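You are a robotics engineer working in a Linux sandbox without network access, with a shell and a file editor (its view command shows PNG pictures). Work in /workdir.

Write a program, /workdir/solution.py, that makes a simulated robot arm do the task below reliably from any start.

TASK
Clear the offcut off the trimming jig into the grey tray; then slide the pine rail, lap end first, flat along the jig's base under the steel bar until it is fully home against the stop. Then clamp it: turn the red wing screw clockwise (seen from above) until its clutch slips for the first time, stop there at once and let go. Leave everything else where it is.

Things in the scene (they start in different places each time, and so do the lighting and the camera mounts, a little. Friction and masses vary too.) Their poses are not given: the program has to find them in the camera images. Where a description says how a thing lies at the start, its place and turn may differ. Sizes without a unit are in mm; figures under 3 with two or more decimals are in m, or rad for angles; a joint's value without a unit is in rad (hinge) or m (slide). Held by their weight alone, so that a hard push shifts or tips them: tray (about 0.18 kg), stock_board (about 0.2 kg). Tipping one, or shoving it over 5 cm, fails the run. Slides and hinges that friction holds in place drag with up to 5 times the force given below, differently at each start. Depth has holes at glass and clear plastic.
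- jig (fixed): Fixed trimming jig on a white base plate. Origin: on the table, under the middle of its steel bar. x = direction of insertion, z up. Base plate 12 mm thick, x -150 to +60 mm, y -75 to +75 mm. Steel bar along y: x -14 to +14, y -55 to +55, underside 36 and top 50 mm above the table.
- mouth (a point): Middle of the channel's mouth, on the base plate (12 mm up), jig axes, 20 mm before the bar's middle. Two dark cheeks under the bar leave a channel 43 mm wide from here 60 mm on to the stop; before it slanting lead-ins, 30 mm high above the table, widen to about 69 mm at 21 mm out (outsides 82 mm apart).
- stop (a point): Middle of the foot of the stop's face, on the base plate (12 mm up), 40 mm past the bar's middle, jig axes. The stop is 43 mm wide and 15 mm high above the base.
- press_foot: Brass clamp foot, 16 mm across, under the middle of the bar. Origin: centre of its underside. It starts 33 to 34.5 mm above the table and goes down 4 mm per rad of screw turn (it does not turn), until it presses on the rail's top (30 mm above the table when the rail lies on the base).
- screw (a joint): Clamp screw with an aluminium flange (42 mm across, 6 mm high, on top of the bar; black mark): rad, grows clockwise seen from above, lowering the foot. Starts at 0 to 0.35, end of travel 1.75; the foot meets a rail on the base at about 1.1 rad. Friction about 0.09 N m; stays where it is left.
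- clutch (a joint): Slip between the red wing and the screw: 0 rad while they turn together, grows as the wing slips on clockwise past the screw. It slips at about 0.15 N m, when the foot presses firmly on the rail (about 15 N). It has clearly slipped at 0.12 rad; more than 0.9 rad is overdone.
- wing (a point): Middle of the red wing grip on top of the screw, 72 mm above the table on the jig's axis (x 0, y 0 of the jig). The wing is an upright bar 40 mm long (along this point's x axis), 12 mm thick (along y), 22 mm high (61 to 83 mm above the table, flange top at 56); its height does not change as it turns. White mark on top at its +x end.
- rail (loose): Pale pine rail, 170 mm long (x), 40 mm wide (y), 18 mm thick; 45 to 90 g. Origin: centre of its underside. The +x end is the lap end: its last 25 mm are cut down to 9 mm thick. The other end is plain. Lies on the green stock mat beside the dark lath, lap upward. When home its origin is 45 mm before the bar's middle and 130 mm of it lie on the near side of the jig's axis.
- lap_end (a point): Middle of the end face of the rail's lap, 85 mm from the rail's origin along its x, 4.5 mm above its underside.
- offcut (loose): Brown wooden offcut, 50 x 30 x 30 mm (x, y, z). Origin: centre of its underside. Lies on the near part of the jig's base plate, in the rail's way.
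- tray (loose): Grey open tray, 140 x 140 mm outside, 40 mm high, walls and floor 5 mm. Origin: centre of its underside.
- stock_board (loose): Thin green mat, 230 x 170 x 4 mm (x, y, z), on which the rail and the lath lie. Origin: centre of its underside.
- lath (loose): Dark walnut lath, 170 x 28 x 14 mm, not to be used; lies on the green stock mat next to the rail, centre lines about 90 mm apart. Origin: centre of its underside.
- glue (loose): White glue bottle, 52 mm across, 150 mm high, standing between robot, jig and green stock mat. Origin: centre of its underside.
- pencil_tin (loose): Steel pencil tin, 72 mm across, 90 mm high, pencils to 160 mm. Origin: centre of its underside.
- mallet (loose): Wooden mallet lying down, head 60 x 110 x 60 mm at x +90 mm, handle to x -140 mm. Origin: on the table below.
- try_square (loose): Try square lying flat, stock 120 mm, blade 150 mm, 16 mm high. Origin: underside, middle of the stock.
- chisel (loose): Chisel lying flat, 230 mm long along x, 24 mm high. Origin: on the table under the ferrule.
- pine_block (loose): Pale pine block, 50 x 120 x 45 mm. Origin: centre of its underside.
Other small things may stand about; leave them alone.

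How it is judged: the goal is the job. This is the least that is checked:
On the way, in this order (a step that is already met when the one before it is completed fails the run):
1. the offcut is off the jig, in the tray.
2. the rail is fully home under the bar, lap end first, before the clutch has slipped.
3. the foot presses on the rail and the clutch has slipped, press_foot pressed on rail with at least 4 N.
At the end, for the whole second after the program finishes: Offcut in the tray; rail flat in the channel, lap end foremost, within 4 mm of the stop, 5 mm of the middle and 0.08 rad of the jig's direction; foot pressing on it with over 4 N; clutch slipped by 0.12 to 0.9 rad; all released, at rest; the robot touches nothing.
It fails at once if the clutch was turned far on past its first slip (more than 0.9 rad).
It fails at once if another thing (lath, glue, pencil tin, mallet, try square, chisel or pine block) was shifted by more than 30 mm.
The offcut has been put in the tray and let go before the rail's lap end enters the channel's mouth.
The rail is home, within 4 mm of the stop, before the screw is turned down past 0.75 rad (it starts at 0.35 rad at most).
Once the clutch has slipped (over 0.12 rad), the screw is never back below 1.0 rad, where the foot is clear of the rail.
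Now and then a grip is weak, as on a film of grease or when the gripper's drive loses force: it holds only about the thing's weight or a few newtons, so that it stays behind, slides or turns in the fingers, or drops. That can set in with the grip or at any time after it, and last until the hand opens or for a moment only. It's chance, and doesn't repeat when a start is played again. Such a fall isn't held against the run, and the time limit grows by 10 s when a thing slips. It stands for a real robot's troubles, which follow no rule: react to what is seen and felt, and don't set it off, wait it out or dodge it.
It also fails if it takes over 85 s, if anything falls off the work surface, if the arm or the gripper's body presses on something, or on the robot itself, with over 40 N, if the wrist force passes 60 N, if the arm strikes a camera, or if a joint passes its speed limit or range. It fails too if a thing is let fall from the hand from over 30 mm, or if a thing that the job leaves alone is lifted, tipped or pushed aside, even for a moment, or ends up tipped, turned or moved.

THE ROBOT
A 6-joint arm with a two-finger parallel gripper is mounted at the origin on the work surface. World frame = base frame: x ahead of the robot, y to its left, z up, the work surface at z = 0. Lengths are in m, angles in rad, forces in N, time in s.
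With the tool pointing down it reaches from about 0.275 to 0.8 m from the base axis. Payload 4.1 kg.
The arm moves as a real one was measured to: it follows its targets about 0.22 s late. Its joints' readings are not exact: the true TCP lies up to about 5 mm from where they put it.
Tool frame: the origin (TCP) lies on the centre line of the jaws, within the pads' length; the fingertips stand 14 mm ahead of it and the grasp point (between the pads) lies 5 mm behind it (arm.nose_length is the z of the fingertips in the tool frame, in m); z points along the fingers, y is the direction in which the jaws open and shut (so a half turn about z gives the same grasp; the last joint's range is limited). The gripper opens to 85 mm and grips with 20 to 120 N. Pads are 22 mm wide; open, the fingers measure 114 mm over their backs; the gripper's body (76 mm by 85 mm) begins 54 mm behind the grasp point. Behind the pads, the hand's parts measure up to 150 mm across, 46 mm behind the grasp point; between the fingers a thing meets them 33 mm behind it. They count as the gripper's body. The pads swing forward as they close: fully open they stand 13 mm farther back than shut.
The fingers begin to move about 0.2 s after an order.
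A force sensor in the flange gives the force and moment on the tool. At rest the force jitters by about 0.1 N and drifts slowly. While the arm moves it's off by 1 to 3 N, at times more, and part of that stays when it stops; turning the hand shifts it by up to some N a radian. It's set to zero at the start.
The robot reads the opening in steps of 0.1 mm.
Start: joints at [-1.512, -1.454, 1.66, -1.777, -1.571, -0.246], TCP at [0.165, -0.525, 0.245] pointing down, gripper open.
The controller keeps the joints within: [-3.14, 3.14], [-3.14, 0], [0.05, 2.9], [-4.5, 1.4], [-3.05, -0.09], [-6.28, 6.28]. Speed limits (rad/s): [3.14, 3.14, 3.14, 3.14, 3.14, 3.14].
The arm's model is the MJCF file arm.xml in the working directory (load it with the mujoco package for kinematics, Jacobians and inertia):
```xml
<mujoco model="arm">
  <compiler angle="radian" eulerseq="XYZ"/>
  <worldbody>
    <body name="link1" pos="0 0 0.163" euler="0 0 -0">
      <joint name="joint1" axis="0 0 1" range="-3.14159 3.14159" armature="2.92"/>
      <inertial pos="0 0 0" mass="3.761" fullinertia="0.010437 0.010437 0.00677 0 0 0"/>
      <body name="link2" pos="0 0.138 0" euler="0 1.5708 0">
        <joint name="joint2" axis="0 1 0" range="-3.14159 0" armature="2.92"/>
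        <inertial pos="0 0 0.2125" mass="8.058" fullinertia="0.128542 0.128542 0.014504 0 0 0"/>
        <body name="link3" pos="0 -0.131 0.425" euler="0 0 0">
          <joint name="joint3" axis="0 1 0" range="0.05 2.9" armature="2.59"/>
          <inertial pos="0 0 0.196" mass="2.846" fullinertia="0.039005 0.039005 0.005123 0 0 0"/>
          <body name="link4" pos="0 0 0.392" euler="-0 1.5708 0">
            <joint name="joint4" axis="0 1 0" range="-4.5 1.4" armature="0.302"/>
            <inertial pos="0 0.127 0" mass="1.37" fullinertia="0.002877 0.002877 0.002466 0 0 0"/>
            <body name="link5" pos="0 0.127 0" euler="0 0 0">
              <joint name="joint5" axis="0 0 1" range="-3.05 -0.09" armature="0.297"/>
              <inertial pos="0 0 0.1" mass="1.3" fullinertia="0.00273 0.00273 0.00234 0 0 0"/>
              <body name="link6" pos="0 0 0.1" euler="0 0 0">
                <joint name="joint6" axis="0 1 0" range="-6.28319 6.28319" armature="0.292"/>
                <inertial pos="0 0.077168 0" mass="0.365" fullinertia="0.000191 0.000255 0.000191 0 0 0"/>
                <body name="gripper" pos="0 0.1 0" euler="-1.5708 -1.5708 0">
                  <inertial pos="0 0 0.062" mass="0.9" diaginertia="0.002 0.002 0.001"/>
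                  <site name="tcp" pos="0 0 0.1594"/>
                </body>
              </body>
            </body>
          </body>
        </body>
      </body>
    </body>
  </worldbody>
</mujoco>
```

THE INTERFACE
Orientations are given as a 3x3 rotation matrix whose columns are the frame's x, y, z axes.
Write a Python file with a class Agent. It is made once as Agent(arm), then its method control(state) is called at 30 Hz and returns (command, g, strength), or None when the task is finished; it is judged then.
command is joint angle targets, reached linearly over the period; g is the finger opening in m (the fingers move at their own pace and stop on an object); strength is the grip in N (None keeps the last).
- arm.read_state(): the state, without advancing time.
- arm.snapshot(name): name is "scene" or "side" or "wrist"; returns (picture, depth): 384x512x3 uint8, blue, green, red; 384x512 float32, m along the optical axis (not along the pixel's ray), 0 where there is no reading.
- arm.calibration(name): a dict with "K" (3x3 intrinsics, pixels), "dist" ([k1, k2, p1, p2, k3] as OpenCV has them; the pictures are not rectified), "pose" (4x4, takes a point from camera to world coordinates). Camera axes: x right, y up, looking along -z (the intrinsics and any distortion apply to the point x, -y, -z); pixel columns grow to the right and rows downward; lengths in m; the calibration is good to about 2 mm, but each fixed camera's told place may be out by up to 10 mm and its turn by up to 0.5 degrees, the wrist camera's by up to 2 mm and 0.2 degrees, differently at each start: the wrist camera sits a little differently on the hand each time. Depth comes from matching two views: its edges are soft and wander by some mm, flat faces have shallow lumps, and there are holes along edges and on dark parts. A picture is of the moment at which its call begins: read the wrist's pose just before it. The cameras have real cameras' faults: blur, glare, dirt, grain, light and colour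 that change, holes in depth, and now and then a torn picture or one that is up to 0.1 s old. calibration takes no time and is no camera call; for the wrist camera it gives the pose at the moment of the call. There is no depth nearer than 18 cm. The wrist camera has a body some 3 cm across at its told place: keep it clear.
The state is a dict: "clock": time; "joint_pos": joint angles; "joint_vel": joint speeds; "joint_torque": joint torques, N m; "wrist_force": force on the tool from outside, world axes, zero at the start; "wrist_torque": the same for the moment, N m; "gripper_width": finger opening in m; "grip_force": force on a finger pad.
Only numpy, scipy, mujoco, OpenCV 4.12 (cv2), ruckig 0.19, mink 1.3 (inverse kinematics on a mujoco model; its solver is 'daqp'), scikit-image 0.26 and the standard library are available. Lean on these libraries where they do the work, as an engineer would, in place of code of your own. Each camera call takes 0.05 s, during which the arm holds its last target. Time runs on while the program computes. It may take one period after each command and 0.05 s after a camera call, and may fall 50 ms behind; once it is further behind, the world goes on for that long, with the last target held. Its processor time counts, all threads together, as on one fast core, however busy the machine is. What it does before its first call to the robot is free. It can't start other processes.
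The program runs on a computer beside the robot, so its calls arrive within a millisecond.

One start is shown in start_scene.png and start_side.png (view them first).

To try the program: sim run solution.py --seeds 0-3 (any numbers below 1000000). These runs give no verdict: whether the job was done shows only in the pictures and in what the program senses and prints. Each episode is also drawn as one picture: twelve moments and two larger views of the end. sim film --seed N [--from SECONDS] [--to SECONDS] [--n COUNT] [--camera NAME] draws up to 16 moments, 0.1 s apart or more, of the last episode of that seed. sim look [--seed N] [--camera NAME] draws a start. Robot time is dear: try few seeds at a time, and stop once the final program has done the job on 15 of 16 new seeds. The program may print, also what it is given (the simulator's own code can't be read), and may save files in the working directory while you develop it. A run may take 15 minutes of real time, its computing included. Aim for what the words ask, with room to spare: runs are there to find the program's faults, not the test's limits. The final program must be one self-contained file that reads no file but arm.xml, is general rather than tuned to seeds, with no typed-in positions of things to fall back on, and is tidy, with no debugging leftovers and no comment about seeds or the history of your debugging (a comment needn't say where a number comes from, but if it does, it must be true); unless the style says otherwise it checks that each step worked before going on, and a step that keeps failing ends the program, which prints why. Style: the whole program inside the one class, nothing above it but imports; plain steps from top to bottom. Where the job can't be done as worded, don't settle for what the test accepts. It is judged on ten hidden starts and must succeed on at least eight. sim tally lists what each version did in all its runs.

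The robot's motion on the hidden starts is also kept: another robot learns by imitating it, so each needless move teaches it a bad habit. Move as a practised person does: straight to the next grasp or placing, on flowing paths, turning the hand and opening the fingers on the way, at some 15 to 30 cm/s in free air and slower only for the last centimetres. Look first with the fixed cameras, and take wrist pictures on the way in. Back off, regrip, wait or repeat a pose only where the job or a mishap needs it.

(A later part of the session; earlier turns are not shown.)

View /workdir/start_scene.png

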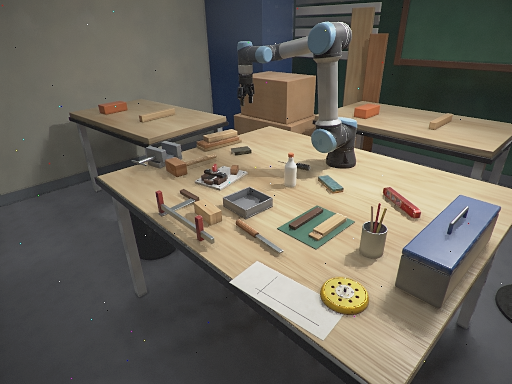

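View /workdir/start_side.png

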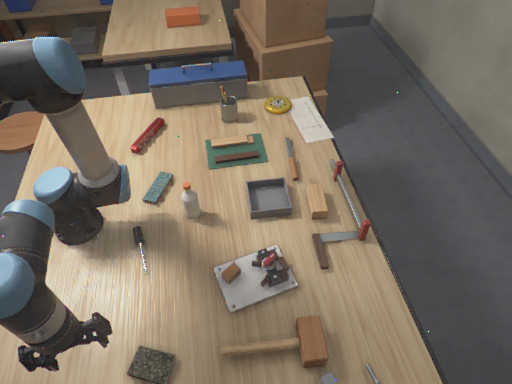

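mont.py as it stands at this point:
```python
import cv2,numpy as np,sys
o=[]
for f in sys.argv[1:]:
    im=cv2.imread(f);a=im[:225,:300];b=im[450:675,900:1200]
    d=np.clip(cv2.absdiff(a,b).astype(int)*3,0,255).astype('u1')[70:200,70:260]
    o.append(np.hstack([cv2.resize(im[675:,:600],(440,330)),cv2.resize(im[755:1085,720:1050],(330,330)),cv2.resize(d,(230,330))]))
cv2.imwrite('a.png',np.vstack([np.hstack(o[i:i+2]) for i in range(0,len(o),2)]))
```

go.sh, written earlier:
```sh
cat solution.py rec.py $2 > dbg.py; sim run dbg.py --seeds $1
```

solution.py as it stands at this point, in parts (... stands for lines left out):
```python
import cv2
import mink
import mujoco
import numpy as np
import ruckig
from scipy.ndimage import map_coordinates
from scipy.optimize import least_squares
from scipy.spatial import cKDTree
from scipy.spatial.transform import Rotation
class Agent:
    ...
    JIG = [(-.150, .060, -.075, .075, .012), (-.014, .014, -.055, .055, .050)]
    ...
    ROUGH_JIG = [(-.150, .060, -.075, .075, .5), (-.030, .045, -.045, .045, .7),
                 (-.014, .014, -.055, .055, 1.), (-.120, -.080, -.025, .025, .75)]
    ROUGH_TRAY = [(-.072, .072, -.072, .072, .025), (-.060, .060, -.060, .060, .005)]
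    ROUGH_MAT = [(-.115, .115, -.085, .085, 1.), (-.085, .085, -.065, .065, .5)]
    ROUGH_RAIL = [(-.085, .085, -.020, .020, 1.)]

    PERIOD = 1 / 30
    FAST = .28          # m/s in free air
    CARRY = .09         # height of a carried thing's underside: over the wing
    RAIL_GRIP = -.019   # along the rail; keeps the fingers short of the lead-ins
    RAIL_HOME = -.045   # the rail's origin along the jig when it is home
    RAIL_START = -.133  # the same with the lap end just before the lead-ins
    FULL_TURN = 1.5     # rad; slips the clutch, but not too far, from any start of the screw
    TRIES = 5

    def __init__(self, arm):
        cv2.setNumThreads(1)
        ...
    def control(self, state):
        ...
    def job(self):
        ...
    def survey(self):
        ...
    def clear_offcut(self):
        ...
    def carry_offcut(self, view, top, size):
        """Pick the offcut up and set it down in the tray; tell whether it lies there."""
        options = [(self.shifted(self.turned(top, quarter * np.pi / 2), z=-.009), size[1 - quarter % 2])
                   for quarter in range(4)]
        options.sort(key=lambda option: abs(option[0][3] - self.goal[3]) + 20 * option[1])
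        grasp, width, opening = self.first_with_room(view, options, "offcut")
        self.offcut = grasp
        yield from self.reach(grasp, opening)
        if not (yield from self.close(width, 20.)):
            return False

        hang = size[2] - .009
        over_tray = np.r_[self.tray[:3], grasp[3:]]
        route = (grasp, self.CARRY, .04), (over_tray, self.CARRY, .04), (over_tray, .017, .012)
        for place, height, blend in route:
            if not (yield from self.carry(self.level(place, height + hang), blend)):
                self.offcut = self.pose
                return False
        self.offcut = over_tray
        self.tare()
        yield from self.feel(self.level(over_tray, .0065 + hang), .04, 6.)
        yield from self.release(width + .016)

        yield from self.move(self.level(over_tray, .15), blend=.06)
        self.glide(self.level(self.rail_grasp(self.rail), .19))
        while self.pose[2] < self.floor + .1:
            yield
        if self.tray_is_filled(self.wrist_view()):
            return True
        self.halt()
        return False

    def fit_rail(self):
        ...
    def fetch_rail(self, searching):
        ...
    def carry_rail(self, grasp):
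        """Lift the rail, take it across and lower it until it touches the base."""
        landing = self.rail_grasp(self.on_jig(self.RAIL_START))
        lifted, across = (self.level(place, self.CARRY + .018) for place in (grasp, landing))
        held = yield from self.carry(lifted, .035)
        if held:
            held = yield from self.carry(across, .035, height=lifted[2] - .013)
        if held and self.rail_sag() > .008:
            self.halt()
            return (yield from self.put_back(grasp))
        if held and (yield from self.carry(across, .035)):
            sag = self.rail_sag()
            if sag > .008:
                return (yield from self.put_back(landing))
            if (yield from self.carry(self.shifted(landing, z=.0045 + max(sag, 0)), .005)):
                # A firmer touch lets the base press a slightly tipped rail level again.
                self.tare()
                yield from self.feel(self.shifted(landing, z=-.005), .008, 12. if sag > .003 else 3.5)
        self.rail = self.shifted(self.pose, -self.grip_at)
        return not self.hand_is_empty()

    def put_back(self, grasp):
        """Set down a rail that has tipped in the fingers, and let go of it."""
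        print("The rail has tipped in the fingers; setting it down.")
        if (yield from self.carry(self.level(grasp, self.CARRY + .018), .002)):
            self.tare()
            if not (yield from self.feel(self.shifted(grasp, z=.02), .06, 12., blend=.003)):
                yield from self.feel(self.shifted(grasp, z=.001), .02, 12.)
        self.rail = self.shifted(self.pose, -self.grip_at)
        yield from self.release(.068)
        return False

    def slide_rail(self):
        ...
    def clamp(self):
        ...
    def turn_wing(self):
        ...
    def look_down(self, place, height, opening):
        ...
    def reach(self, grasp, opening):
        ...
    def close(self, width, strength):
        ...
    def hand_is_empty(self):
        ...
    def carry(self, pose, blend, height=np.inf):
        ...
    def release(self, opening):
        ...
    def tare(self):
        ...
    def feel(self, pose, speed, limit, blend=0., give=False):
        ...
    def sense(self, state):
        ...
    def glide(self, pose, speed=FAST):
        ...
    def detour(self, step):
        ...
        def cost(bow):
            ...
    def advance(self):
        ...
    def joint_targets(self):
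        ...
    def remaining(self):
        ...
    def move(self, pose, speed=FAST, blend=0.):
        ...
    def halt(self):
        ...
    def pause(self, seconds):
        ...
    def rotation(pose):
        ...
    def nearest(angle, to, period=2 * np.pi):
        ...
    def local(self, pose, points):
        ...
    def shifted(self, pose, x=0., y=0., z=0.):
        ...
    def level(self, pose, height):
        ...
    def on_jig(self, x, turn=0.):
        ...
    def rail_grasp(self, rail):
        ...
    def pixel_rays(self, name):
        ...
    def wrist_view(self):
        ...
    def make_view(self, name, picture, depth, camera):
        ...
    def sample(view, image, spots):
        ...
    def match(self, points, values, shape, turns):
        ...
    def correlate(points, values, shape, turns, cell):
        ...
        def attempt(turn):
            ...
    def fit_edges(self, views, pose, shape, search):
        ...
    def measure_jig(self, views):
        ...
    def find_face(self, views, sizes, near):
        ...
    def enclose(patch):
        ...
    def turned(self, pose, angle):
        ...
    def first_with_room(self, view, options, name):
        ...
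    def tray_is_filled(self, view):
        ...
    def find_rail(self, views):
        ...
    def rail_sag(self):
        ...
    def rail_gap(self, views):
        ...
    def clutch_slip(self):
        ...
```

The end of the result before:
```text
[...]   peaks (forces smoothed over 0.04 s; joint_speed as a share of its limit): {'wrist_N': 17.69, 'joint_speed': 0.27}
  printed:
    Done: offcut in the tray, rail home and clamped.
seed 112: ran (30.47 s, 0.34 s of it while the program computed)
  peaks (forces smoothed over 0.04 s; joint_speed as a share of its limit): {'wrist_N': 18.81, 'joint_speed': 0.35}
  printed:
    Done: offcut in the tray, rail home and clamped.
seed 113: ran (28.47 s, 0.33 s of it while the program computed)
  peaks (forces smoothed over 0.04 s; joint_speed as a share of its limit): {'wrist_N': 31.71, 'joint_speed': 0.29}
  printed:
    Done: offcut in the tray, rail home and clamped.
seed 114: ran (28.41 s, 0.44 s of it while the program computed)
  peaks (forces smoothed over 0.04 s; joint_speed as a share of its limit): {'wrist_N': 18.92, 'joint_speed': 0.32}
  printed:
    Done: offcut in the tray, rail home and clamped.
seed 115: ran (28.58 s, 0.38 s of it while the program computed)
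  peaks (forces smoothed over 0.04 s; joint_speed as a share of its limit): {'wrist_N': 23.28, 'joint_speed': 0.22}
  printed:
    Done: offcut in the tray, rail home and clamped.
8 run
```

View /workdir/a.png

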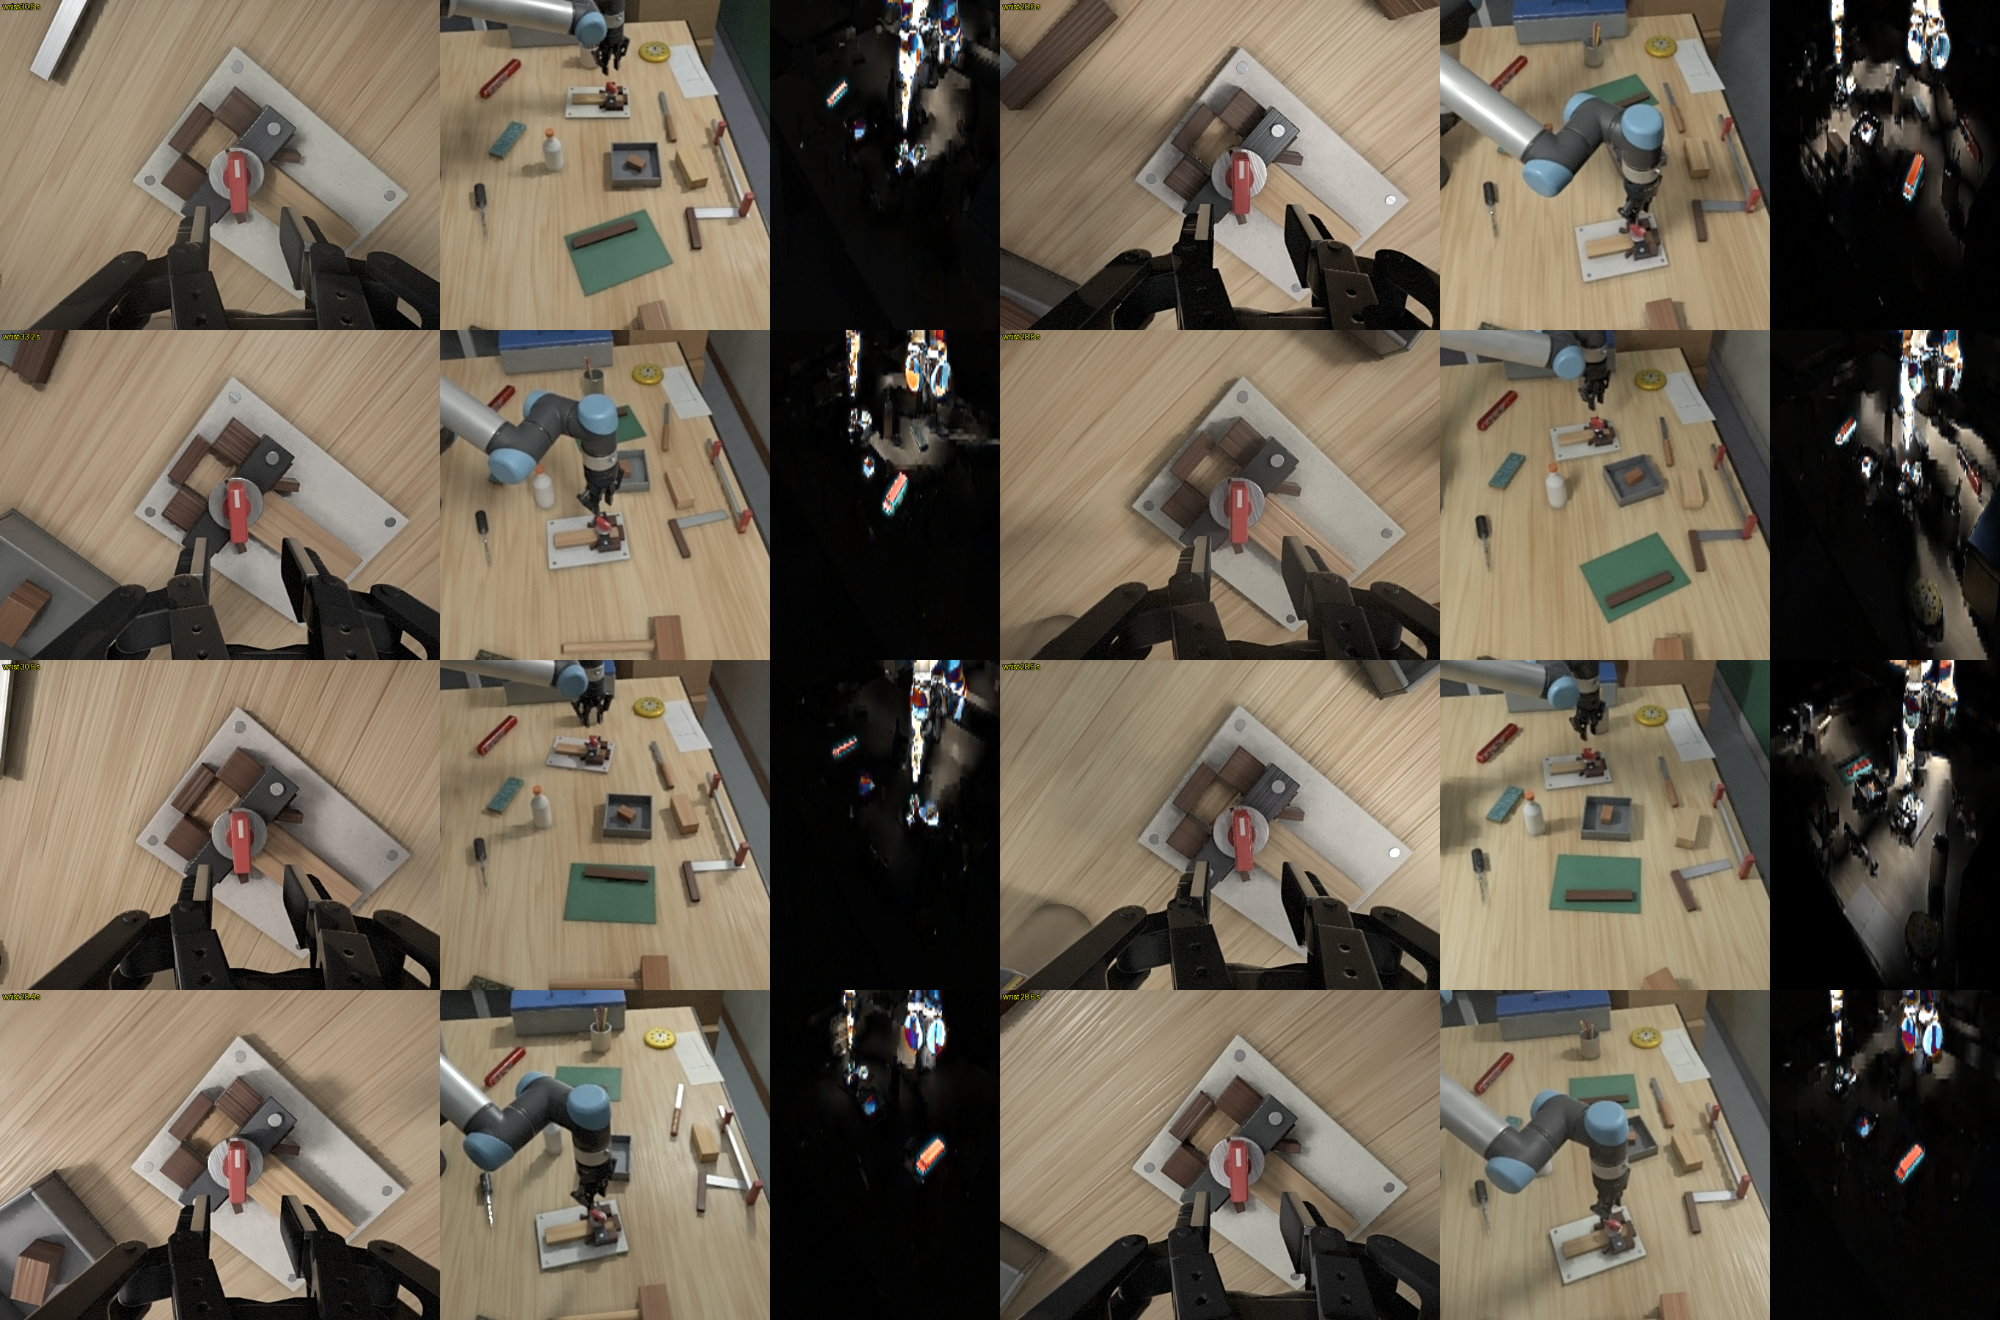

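```bash
cd /workdir; sim film --seed 110 --from 12.5 --to 21 --n 16 --camera wrist | tee o2.txt; cp $(grep -o '/workdir/pics/[^ ]*png' o2.txt) a.png; sim tally | tail -30; grep -n '#D\|seed\|dbg' solution.py; wc -l solution.py; mkdir -p dev; mv cap logs *.pk t?.py v*.py k.py cap.py probe.py rec.py fault.py dbg.py dev.py off.py pl.py mont.py go.sh out.txt o2.txt b.png c.png d.png side.png scene.png dev/; ls
```

View /workdir/a.png

```text
picture: /workdir/pics/part_0_110.png
version 1, cap.py: 2 runs, on seeds 0-1; peak wrist force 0 N, highest fall 0 mm, largest shift of a thing to be left alone 0 mm
version 2, cap.py: 10 runs, on seeds 2-11; peak wrist force 0 N, highest fall 0 mm, largest shift of a thing to be left alone 0 mm
version 3, probe.py: 1 runs, on seeds 0; peak wrist force 1 N, highest fall 0 mm, largest shift of a thing to be left alone 0 mm
version 4, dbg.py: 1 runs, on seeds 0; peak wrist force 25 N, highest fall 0 mm, largest shift of a thing to be left alone 0 mm
version 5, dbg.py: 4 runs, on seeds 2-5; peak wrist force 40 N, highest fall 0 mm, largest shift of a thing to be left alone 0 mm
version 6, dbg.py: 4 runs, on seeds 2-5; peak wrist force 34 N, highest fall 0 mm, largest shift of a thing to be left alone 0 mm
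version 7, dbg.py: 6 runs, on seeds 6-11; peak wrist force 22 N, highest fall 0 mm, largest shift of a thing to be left alone 0 mm
version 8, dbg.py: 6 runs, on seeds 6-11; peak wrist force 32 N, highest fall 43 mm, largest shift of a thing to be left alone 0 mm
version 9, dbg.py: 6 runs, on seeds 6-11; peak wrist force 19 N, highest fall 62 mm, largest shift of a thing to be left alone 0 mm
version 10, dbg.py: 3 runs, on seeds 8-9,11; peak wrist force 35 N, highest fall 29 mm, largest shift of a thing to be left alone 0 mm
version 11, solution.py as it stands: 16 runs, on seeds 100-115; peak wrist force 32 N, highest fall 0 mm, largest shift of a thing to be left alone 0 mm
743 solution.py
a.png
arm.xml
dev
pics
solution.py
start_scene.png
start_side.png
```

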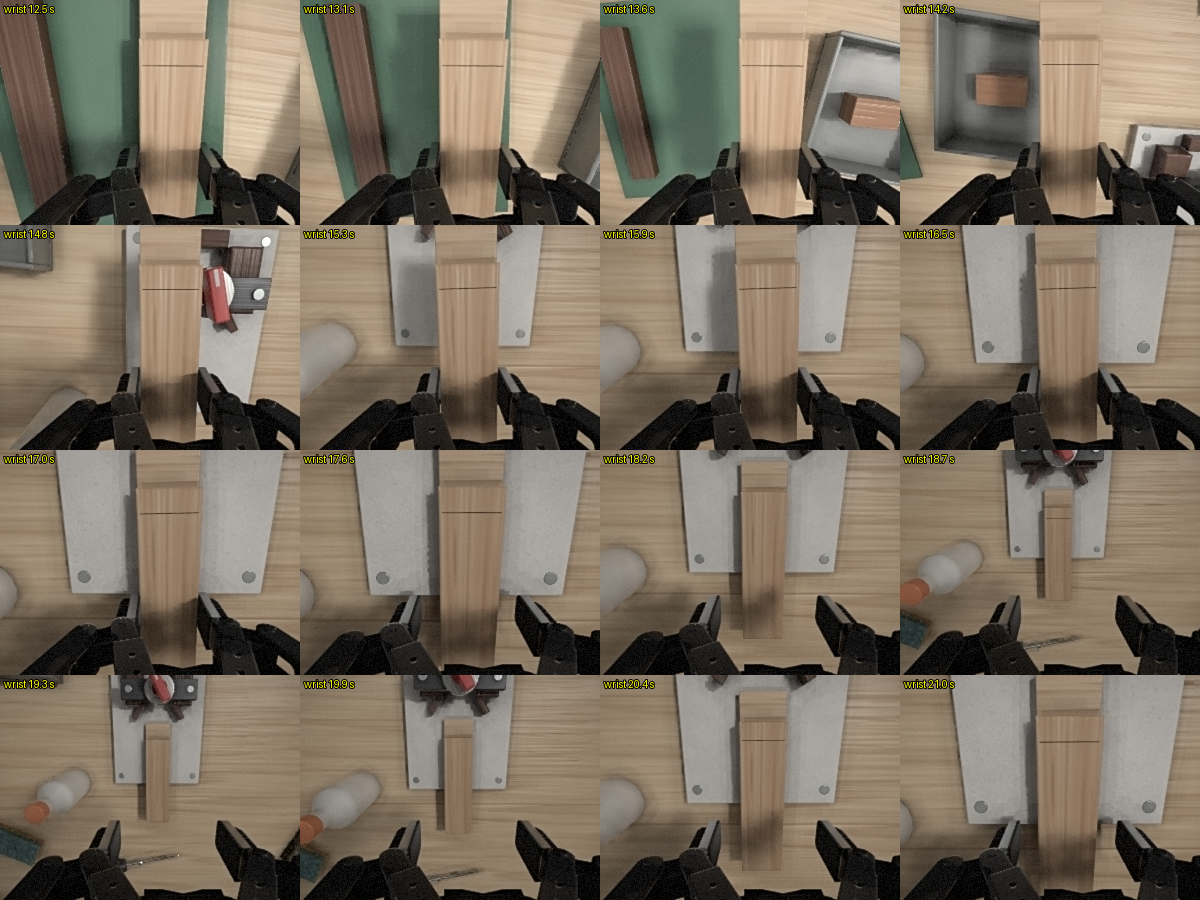

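```bash
cd /workdir; sim film --seed 110 --from 14.3 --to 15.8 --n 16 --camera wrist; cp $(ls -t pics/*110.png|head -1) a.png; sim film --seed 110 --from 14.5 --to 15.2 --n 8 --camera scene; cp $(ls -t pics/*110.png|head -1) b.png
cat > dev/t7.py <<'E'
import pickle,glob,numpy as np
for f in sorted(glob.glob('dev/logs/*.pk')):
    D=pickle.load(open(f,'rb'));j=D['jig'];best=9
    for l in D['log']:
        if 'carry_rail' in l['where'] or 'fetch_rail/hold' in l['where']:
            p=l['pose'];d=j[:2]-p[:2];c,s=np.cos(p[3]),np.sin(p[3]);x,y=c*d[0]+s*d[1],-s*d[0]+c*d[1]
            h=max(np.hypot(max(x-.104,-.066-x,0),max(abs(y)-.02,0))-.021,0);v=max(p[2]-.016-D['floor']-.083,0)
            best=min(best,np.hypot(h,v))
    print(f,'%.4f'%best)
E
python dev/t7.py
```

View /workdir/a.png

View /workdir/b.png

```text
picture: /workdir/pics/part_1_110.png
picture: /workdir/pics/part_2_110.png
dev/logs/0.4680.pk 0.0068
dev/logs/0.4690.pk 0.0155
dev/logs/0.4691.pk 0.0198
dev/logs/0.4856.pk 0.0247
dev/logs/0.4870.pk 0.0091
dev/logs/0.4885.pk 0.0274
dev/logs/0.4967.pk 0.0088
dev/logs/0.5009.pk 0.0094
dev/logs/0.5020.pk 0.0154
dev/logs/0.5036.pk 0.0225
dev/logs/0.5053.pk 0.2264
```

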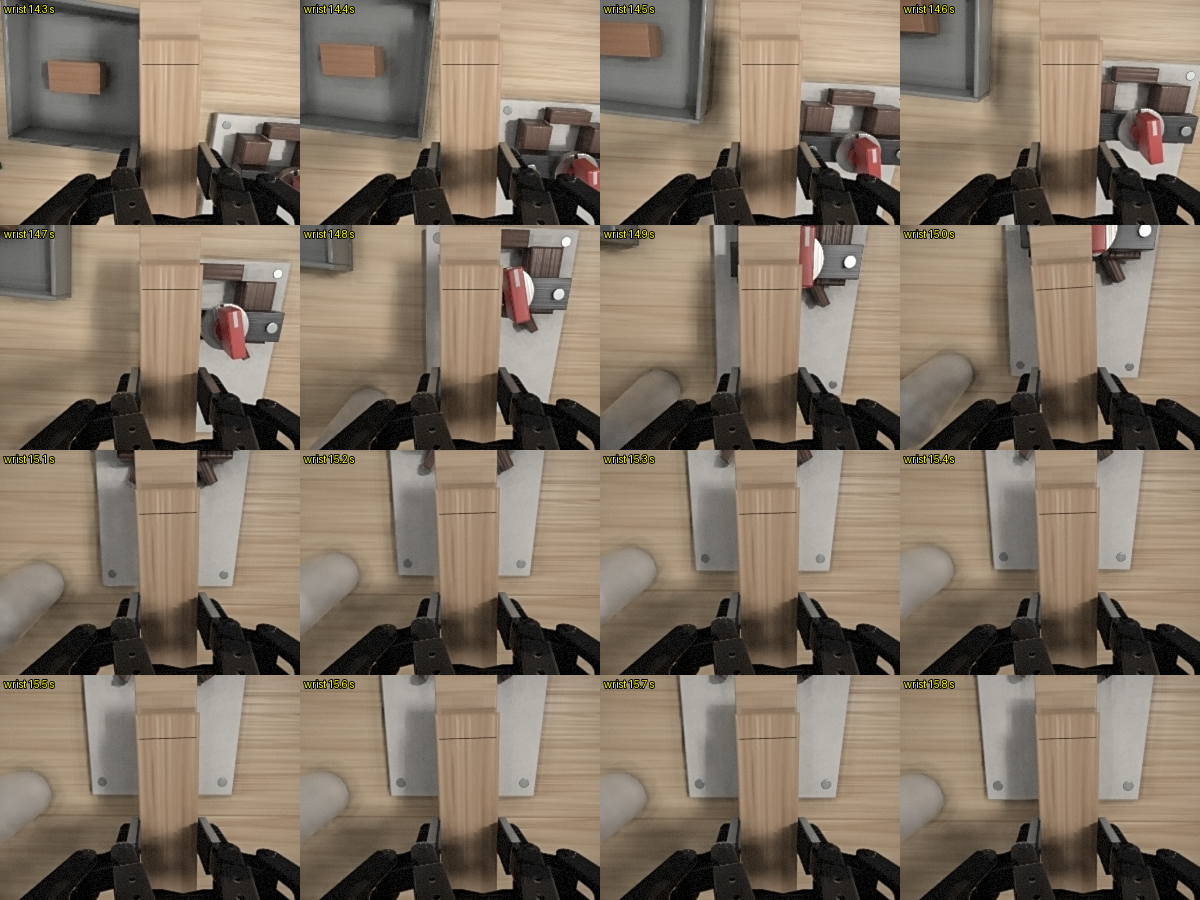

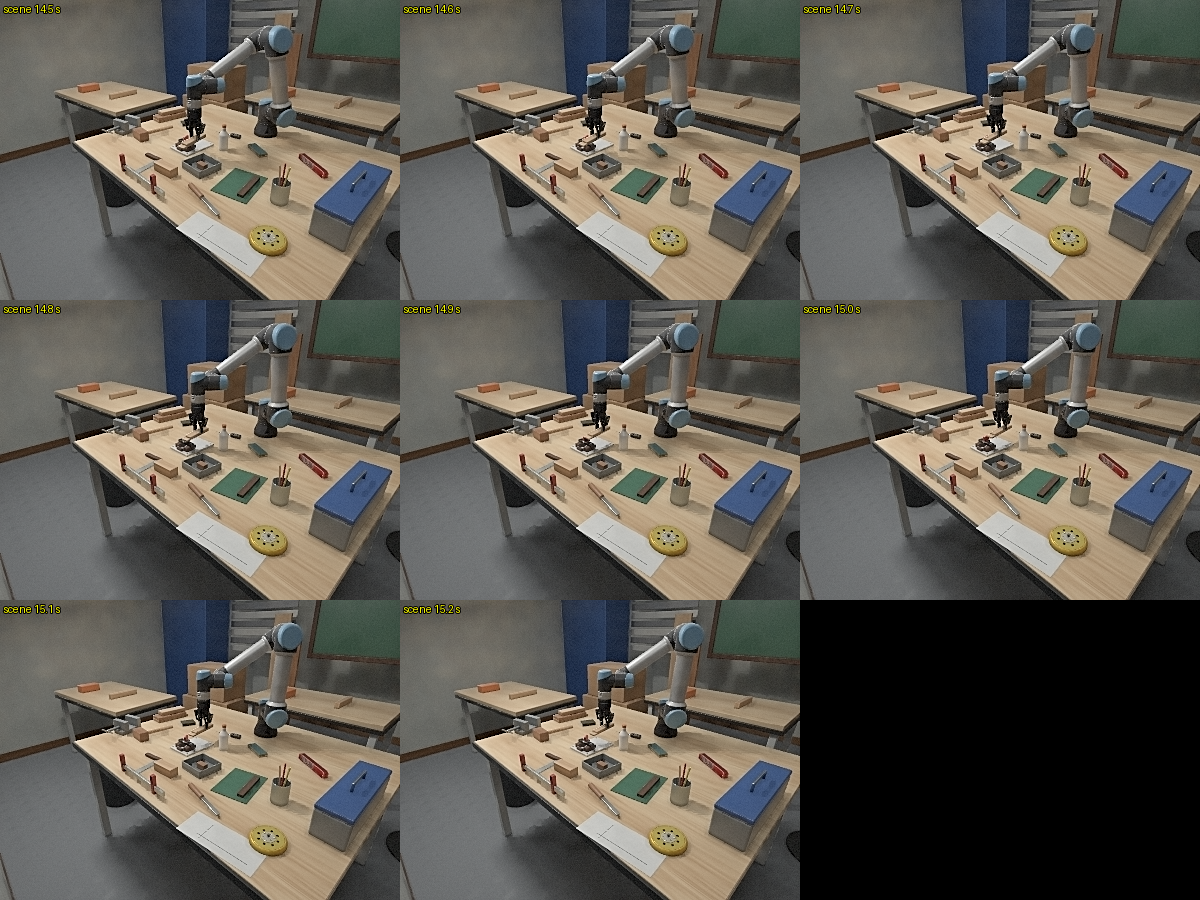

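```bash
cd /workdir; python - <<'E'
s=open('solution.py').read()
def rep(a,b):
    global s
    assert a in s,a; s=s.replace(a,b)
rep("    CARRY = .09         # height of a carried thing's underside: over the wing\n",
"    CARRY = .09         # height of a carried thing's underside\n    OVER_JIG = .115     # the same near the jig: well over the wing, even if it sags\n")
rep("route = (grasp, self.CARRY, .04)","route = (grasp, self.OVER_JIG, .05)")
rep("        lifted, across = (self.level(place, self.CARRY + .018) for place in (grasp, landing))\n",
"        lifted = self.level(grasp, self.CARRY + .018)\n        across = self.level(landing, self.OVER_JIG + .018)\n")
rep("if held and (yield from self.carry(across, .035)):","if held and (yield from self.carry(across, .025)):")
rep("self.carry(self.level(grasp, self.CARRY + .018), .002)","self.carry(self.level(grasp, self.goal[2] - self.floor), .002)")
open('solution.py','w').write(s)
E
sim run solution.py --seeds 110,200-206 | tee dev/out.txt | grep -v 'drawn\|printed'; python dev/mont.py $(grep -o '/workdir/pics/[^ ]*png' dev/out.txt); sim film --seed 110 --from 14.3 --to 15.8 --n 16 --camera wrist; cp $(ls -t pics/part*110.png|head -1) b.png
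```

View /workdir/b.png

View /workdir/a.png

```text
seed 110: ran (27.21 s, 0.34 s of it while the program computed)
  peaks (forces smoothed over 0.04 s; joint_speed as a share of its limit): {'wrist_N': 22.34, 'joint_speed': 0.23}
    Done: offcut in the tray, rail home and clamped.
seed 200: ran (32.14 s, 0.44 s of it while the program computed)
  peaks (forces smoothed over 0.04 s; joint_speed as a share of its limit): {'wrist_N': 19.29, 'joint_speed': 0.61}
    Done: offcut in the tray, rail home and clamped.
seed 201: ran (29.51 s, 0.41 s of it while the program computed)
  peaks (forces smoothed over 0.04 s; joint_speed as a share of its limit): {'wrist_N': 16.08, 'joint_speed': 0.31}
    Done: offcut in the tray, rail home and clamped.
seed 202: ran (29.59 s, 0.36 s of it while the program computed)
  peaks (forces smoothed over 0.04 s; joint_speed as a share of its limit): {'wrist_N': 20.64, 'joint_speed': 0.34}
    Done: offcut in the tray, rail home and clamped.
seed 203: ran (28.35 s, 0.35 s of it while the program computed)
  peaks (forces smoothed over 0.04 s; joint_speed as a share of its limit): {'wrist_N': 27.7, 'joint_speed': 0.35}
    Done: offcut in the tray, rail home and clamped.
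seed 204: ran (32.38 s, 0.28 s of it while the program computed)
  peaks (forces smoothed over 0.04 s; joint_speed as a share of its limit): {'wrist_N': 21.58, 'joint_speed': 0.61}
    Done: offcut in the tray, rail home and clamped.
seed 205: ran (31.12 s, 0.35 s of it while the program computed)
  peaks (forces smoothed over 0.04 s; joint_speed as a share of its limit): {'wrist_N': 33.86, 'joint_speed': 0.29}
    Done: offcut in the tray, rail home and clamped.
seed 206: ran (30.04 s, 0.38 s of it while the program computed)
  peaks (forces smoothed over 0.04 s; joint_speed as a share of its limit): {'wrist_N': 21.07, 'joint_speed': 0.33}
    Done: offcut in the tray, rail home and clamped.
8 run
picture: /workdir/pics/part_3_110.png
```

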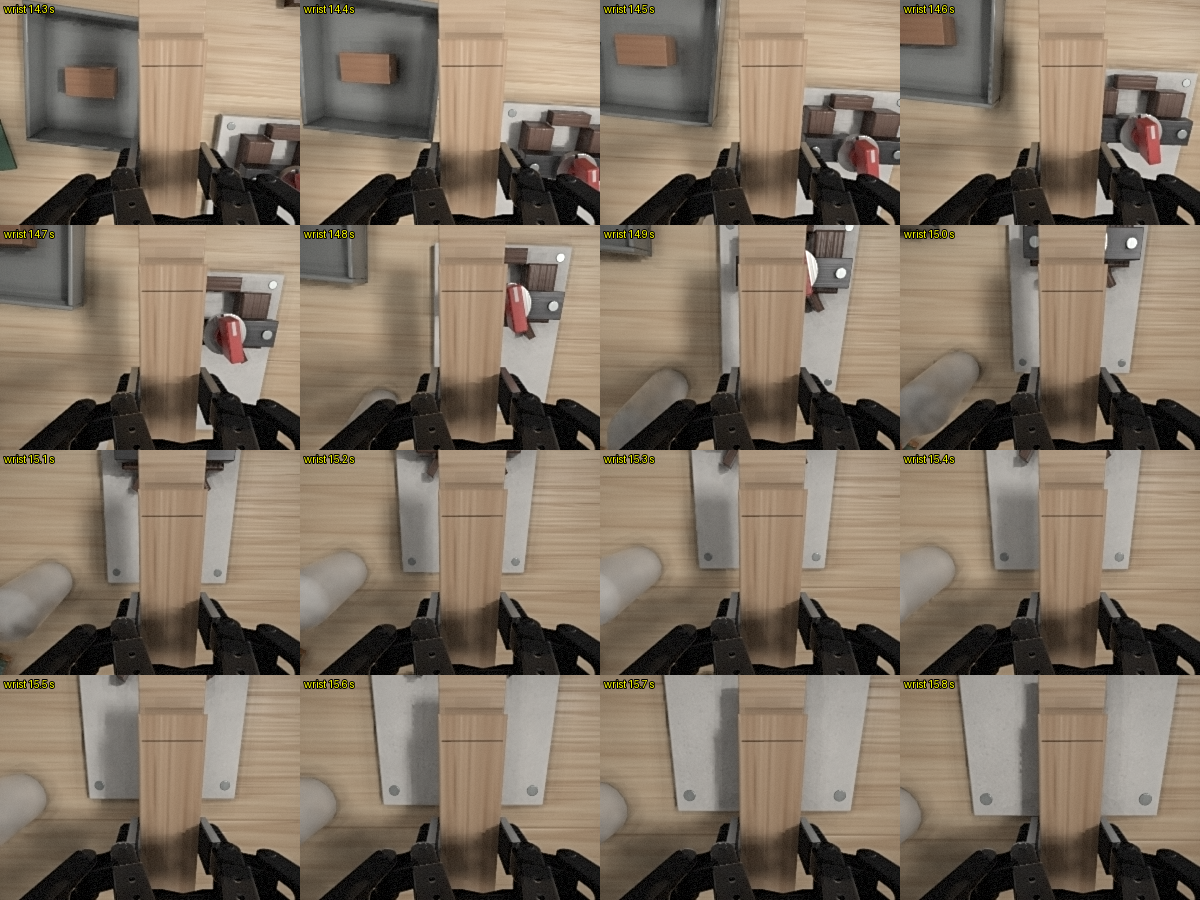

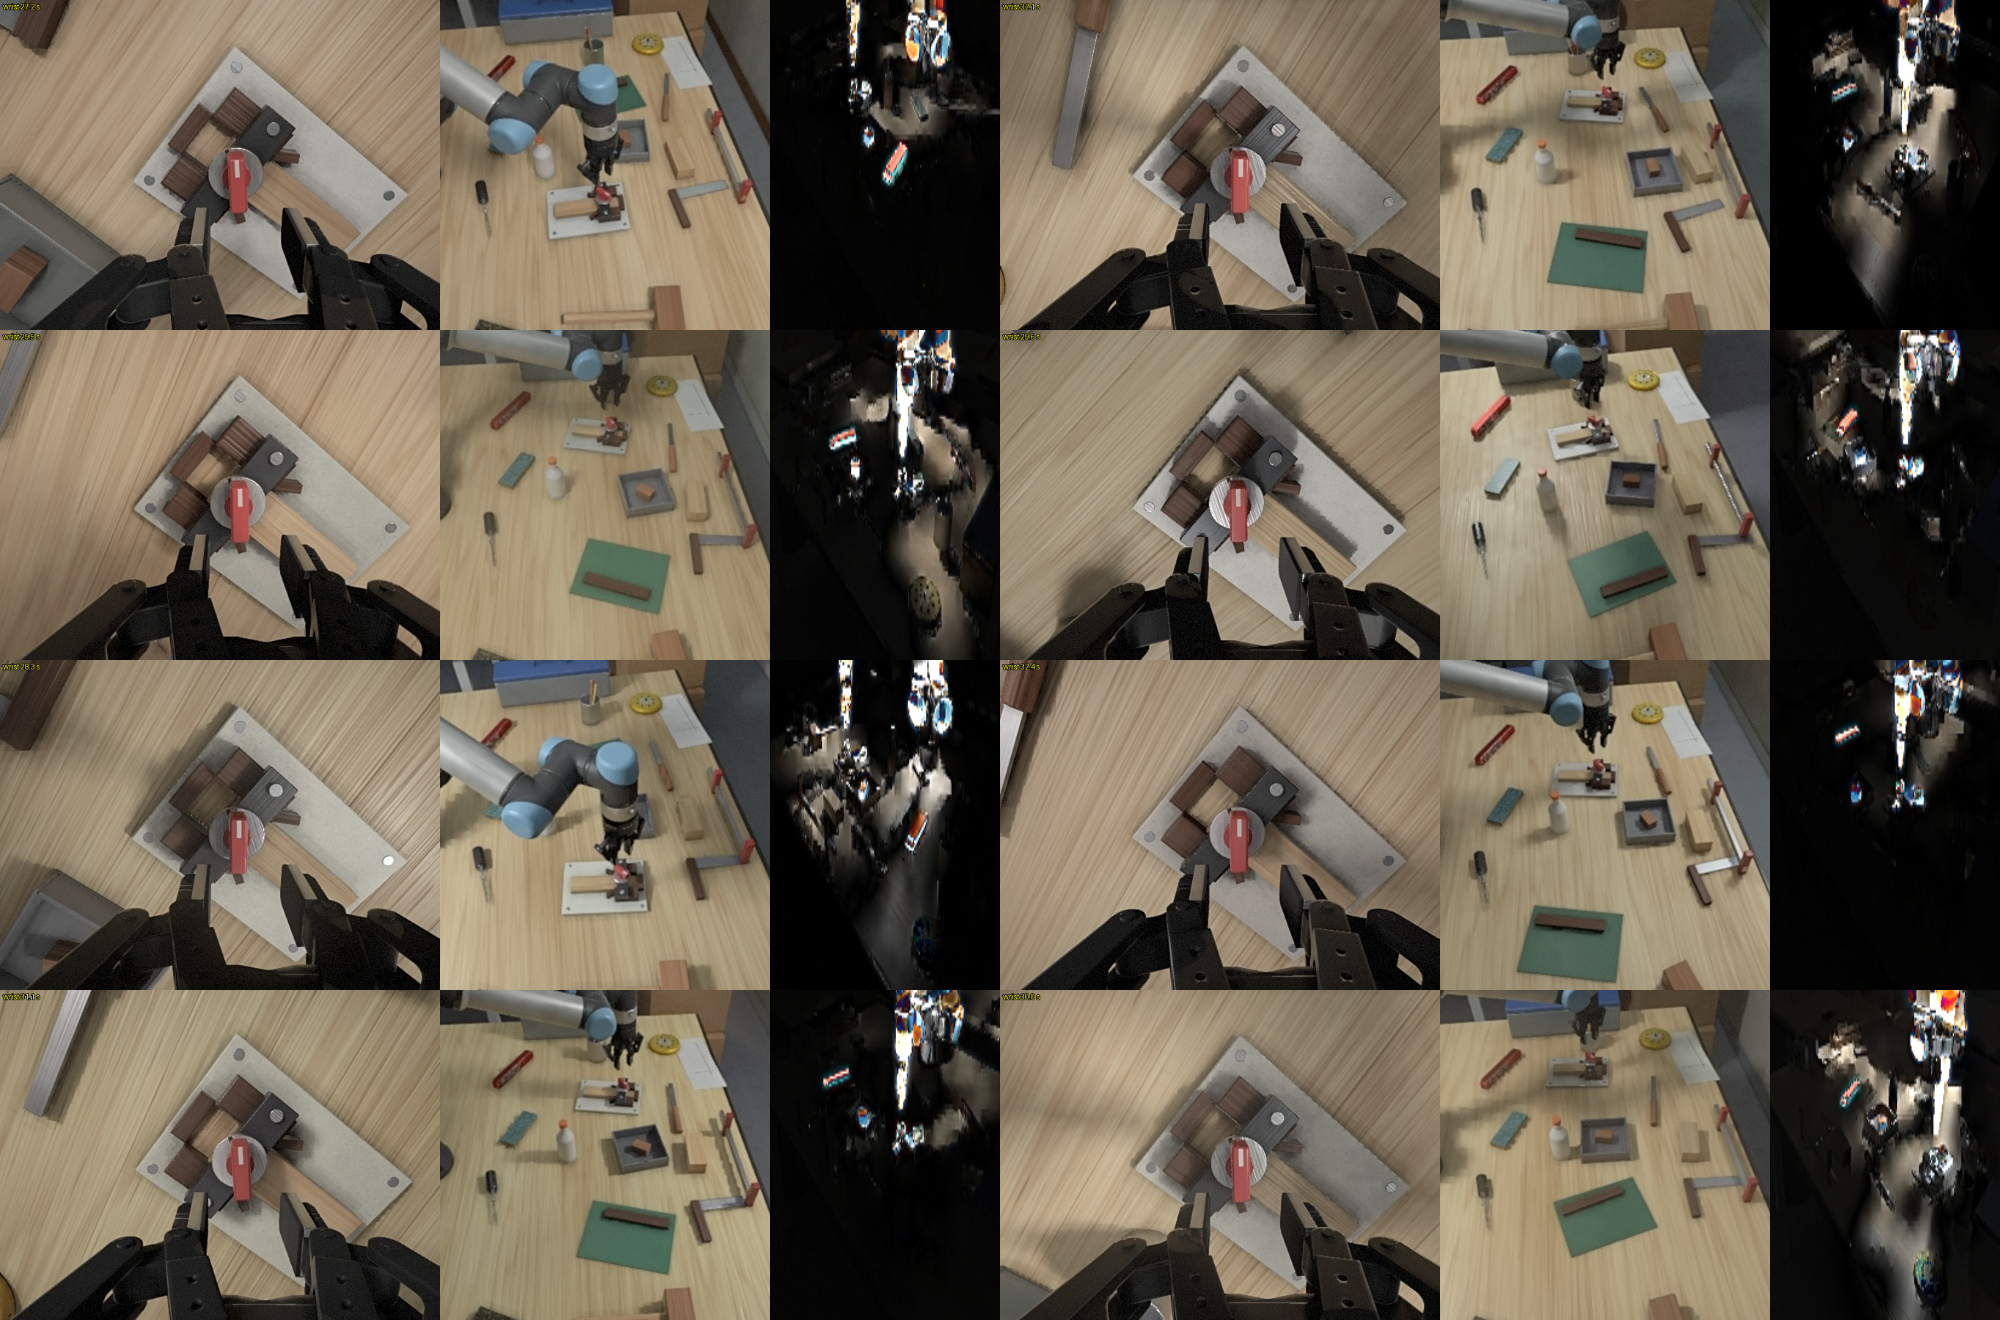

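```bash
cd /workdir; sim film --seed 200 --from 3.5 --to 14 --n 16 --camera wrist; cp $(ls -t pics/part*200.png|head -1) a.png;  sim film --seed 204 --from 3.5 --to 14 --n 16 --camera wrist; cp $(ls -t pics/part*204.png|head -1) b.png; sim tally | tail -1
```

View /workdir/a.png

View /workdir/b.png

```text
picture: /workdir/pics/part_4_200.png
picture: /workdir/pics/part_5_204.png
version 12, solution.py as it stands: 8 runs, on seeds 110,200-206; peak wrist force 34 N, highest fall 1 mm, largest shift of a thing to be left alone 0 mm
```

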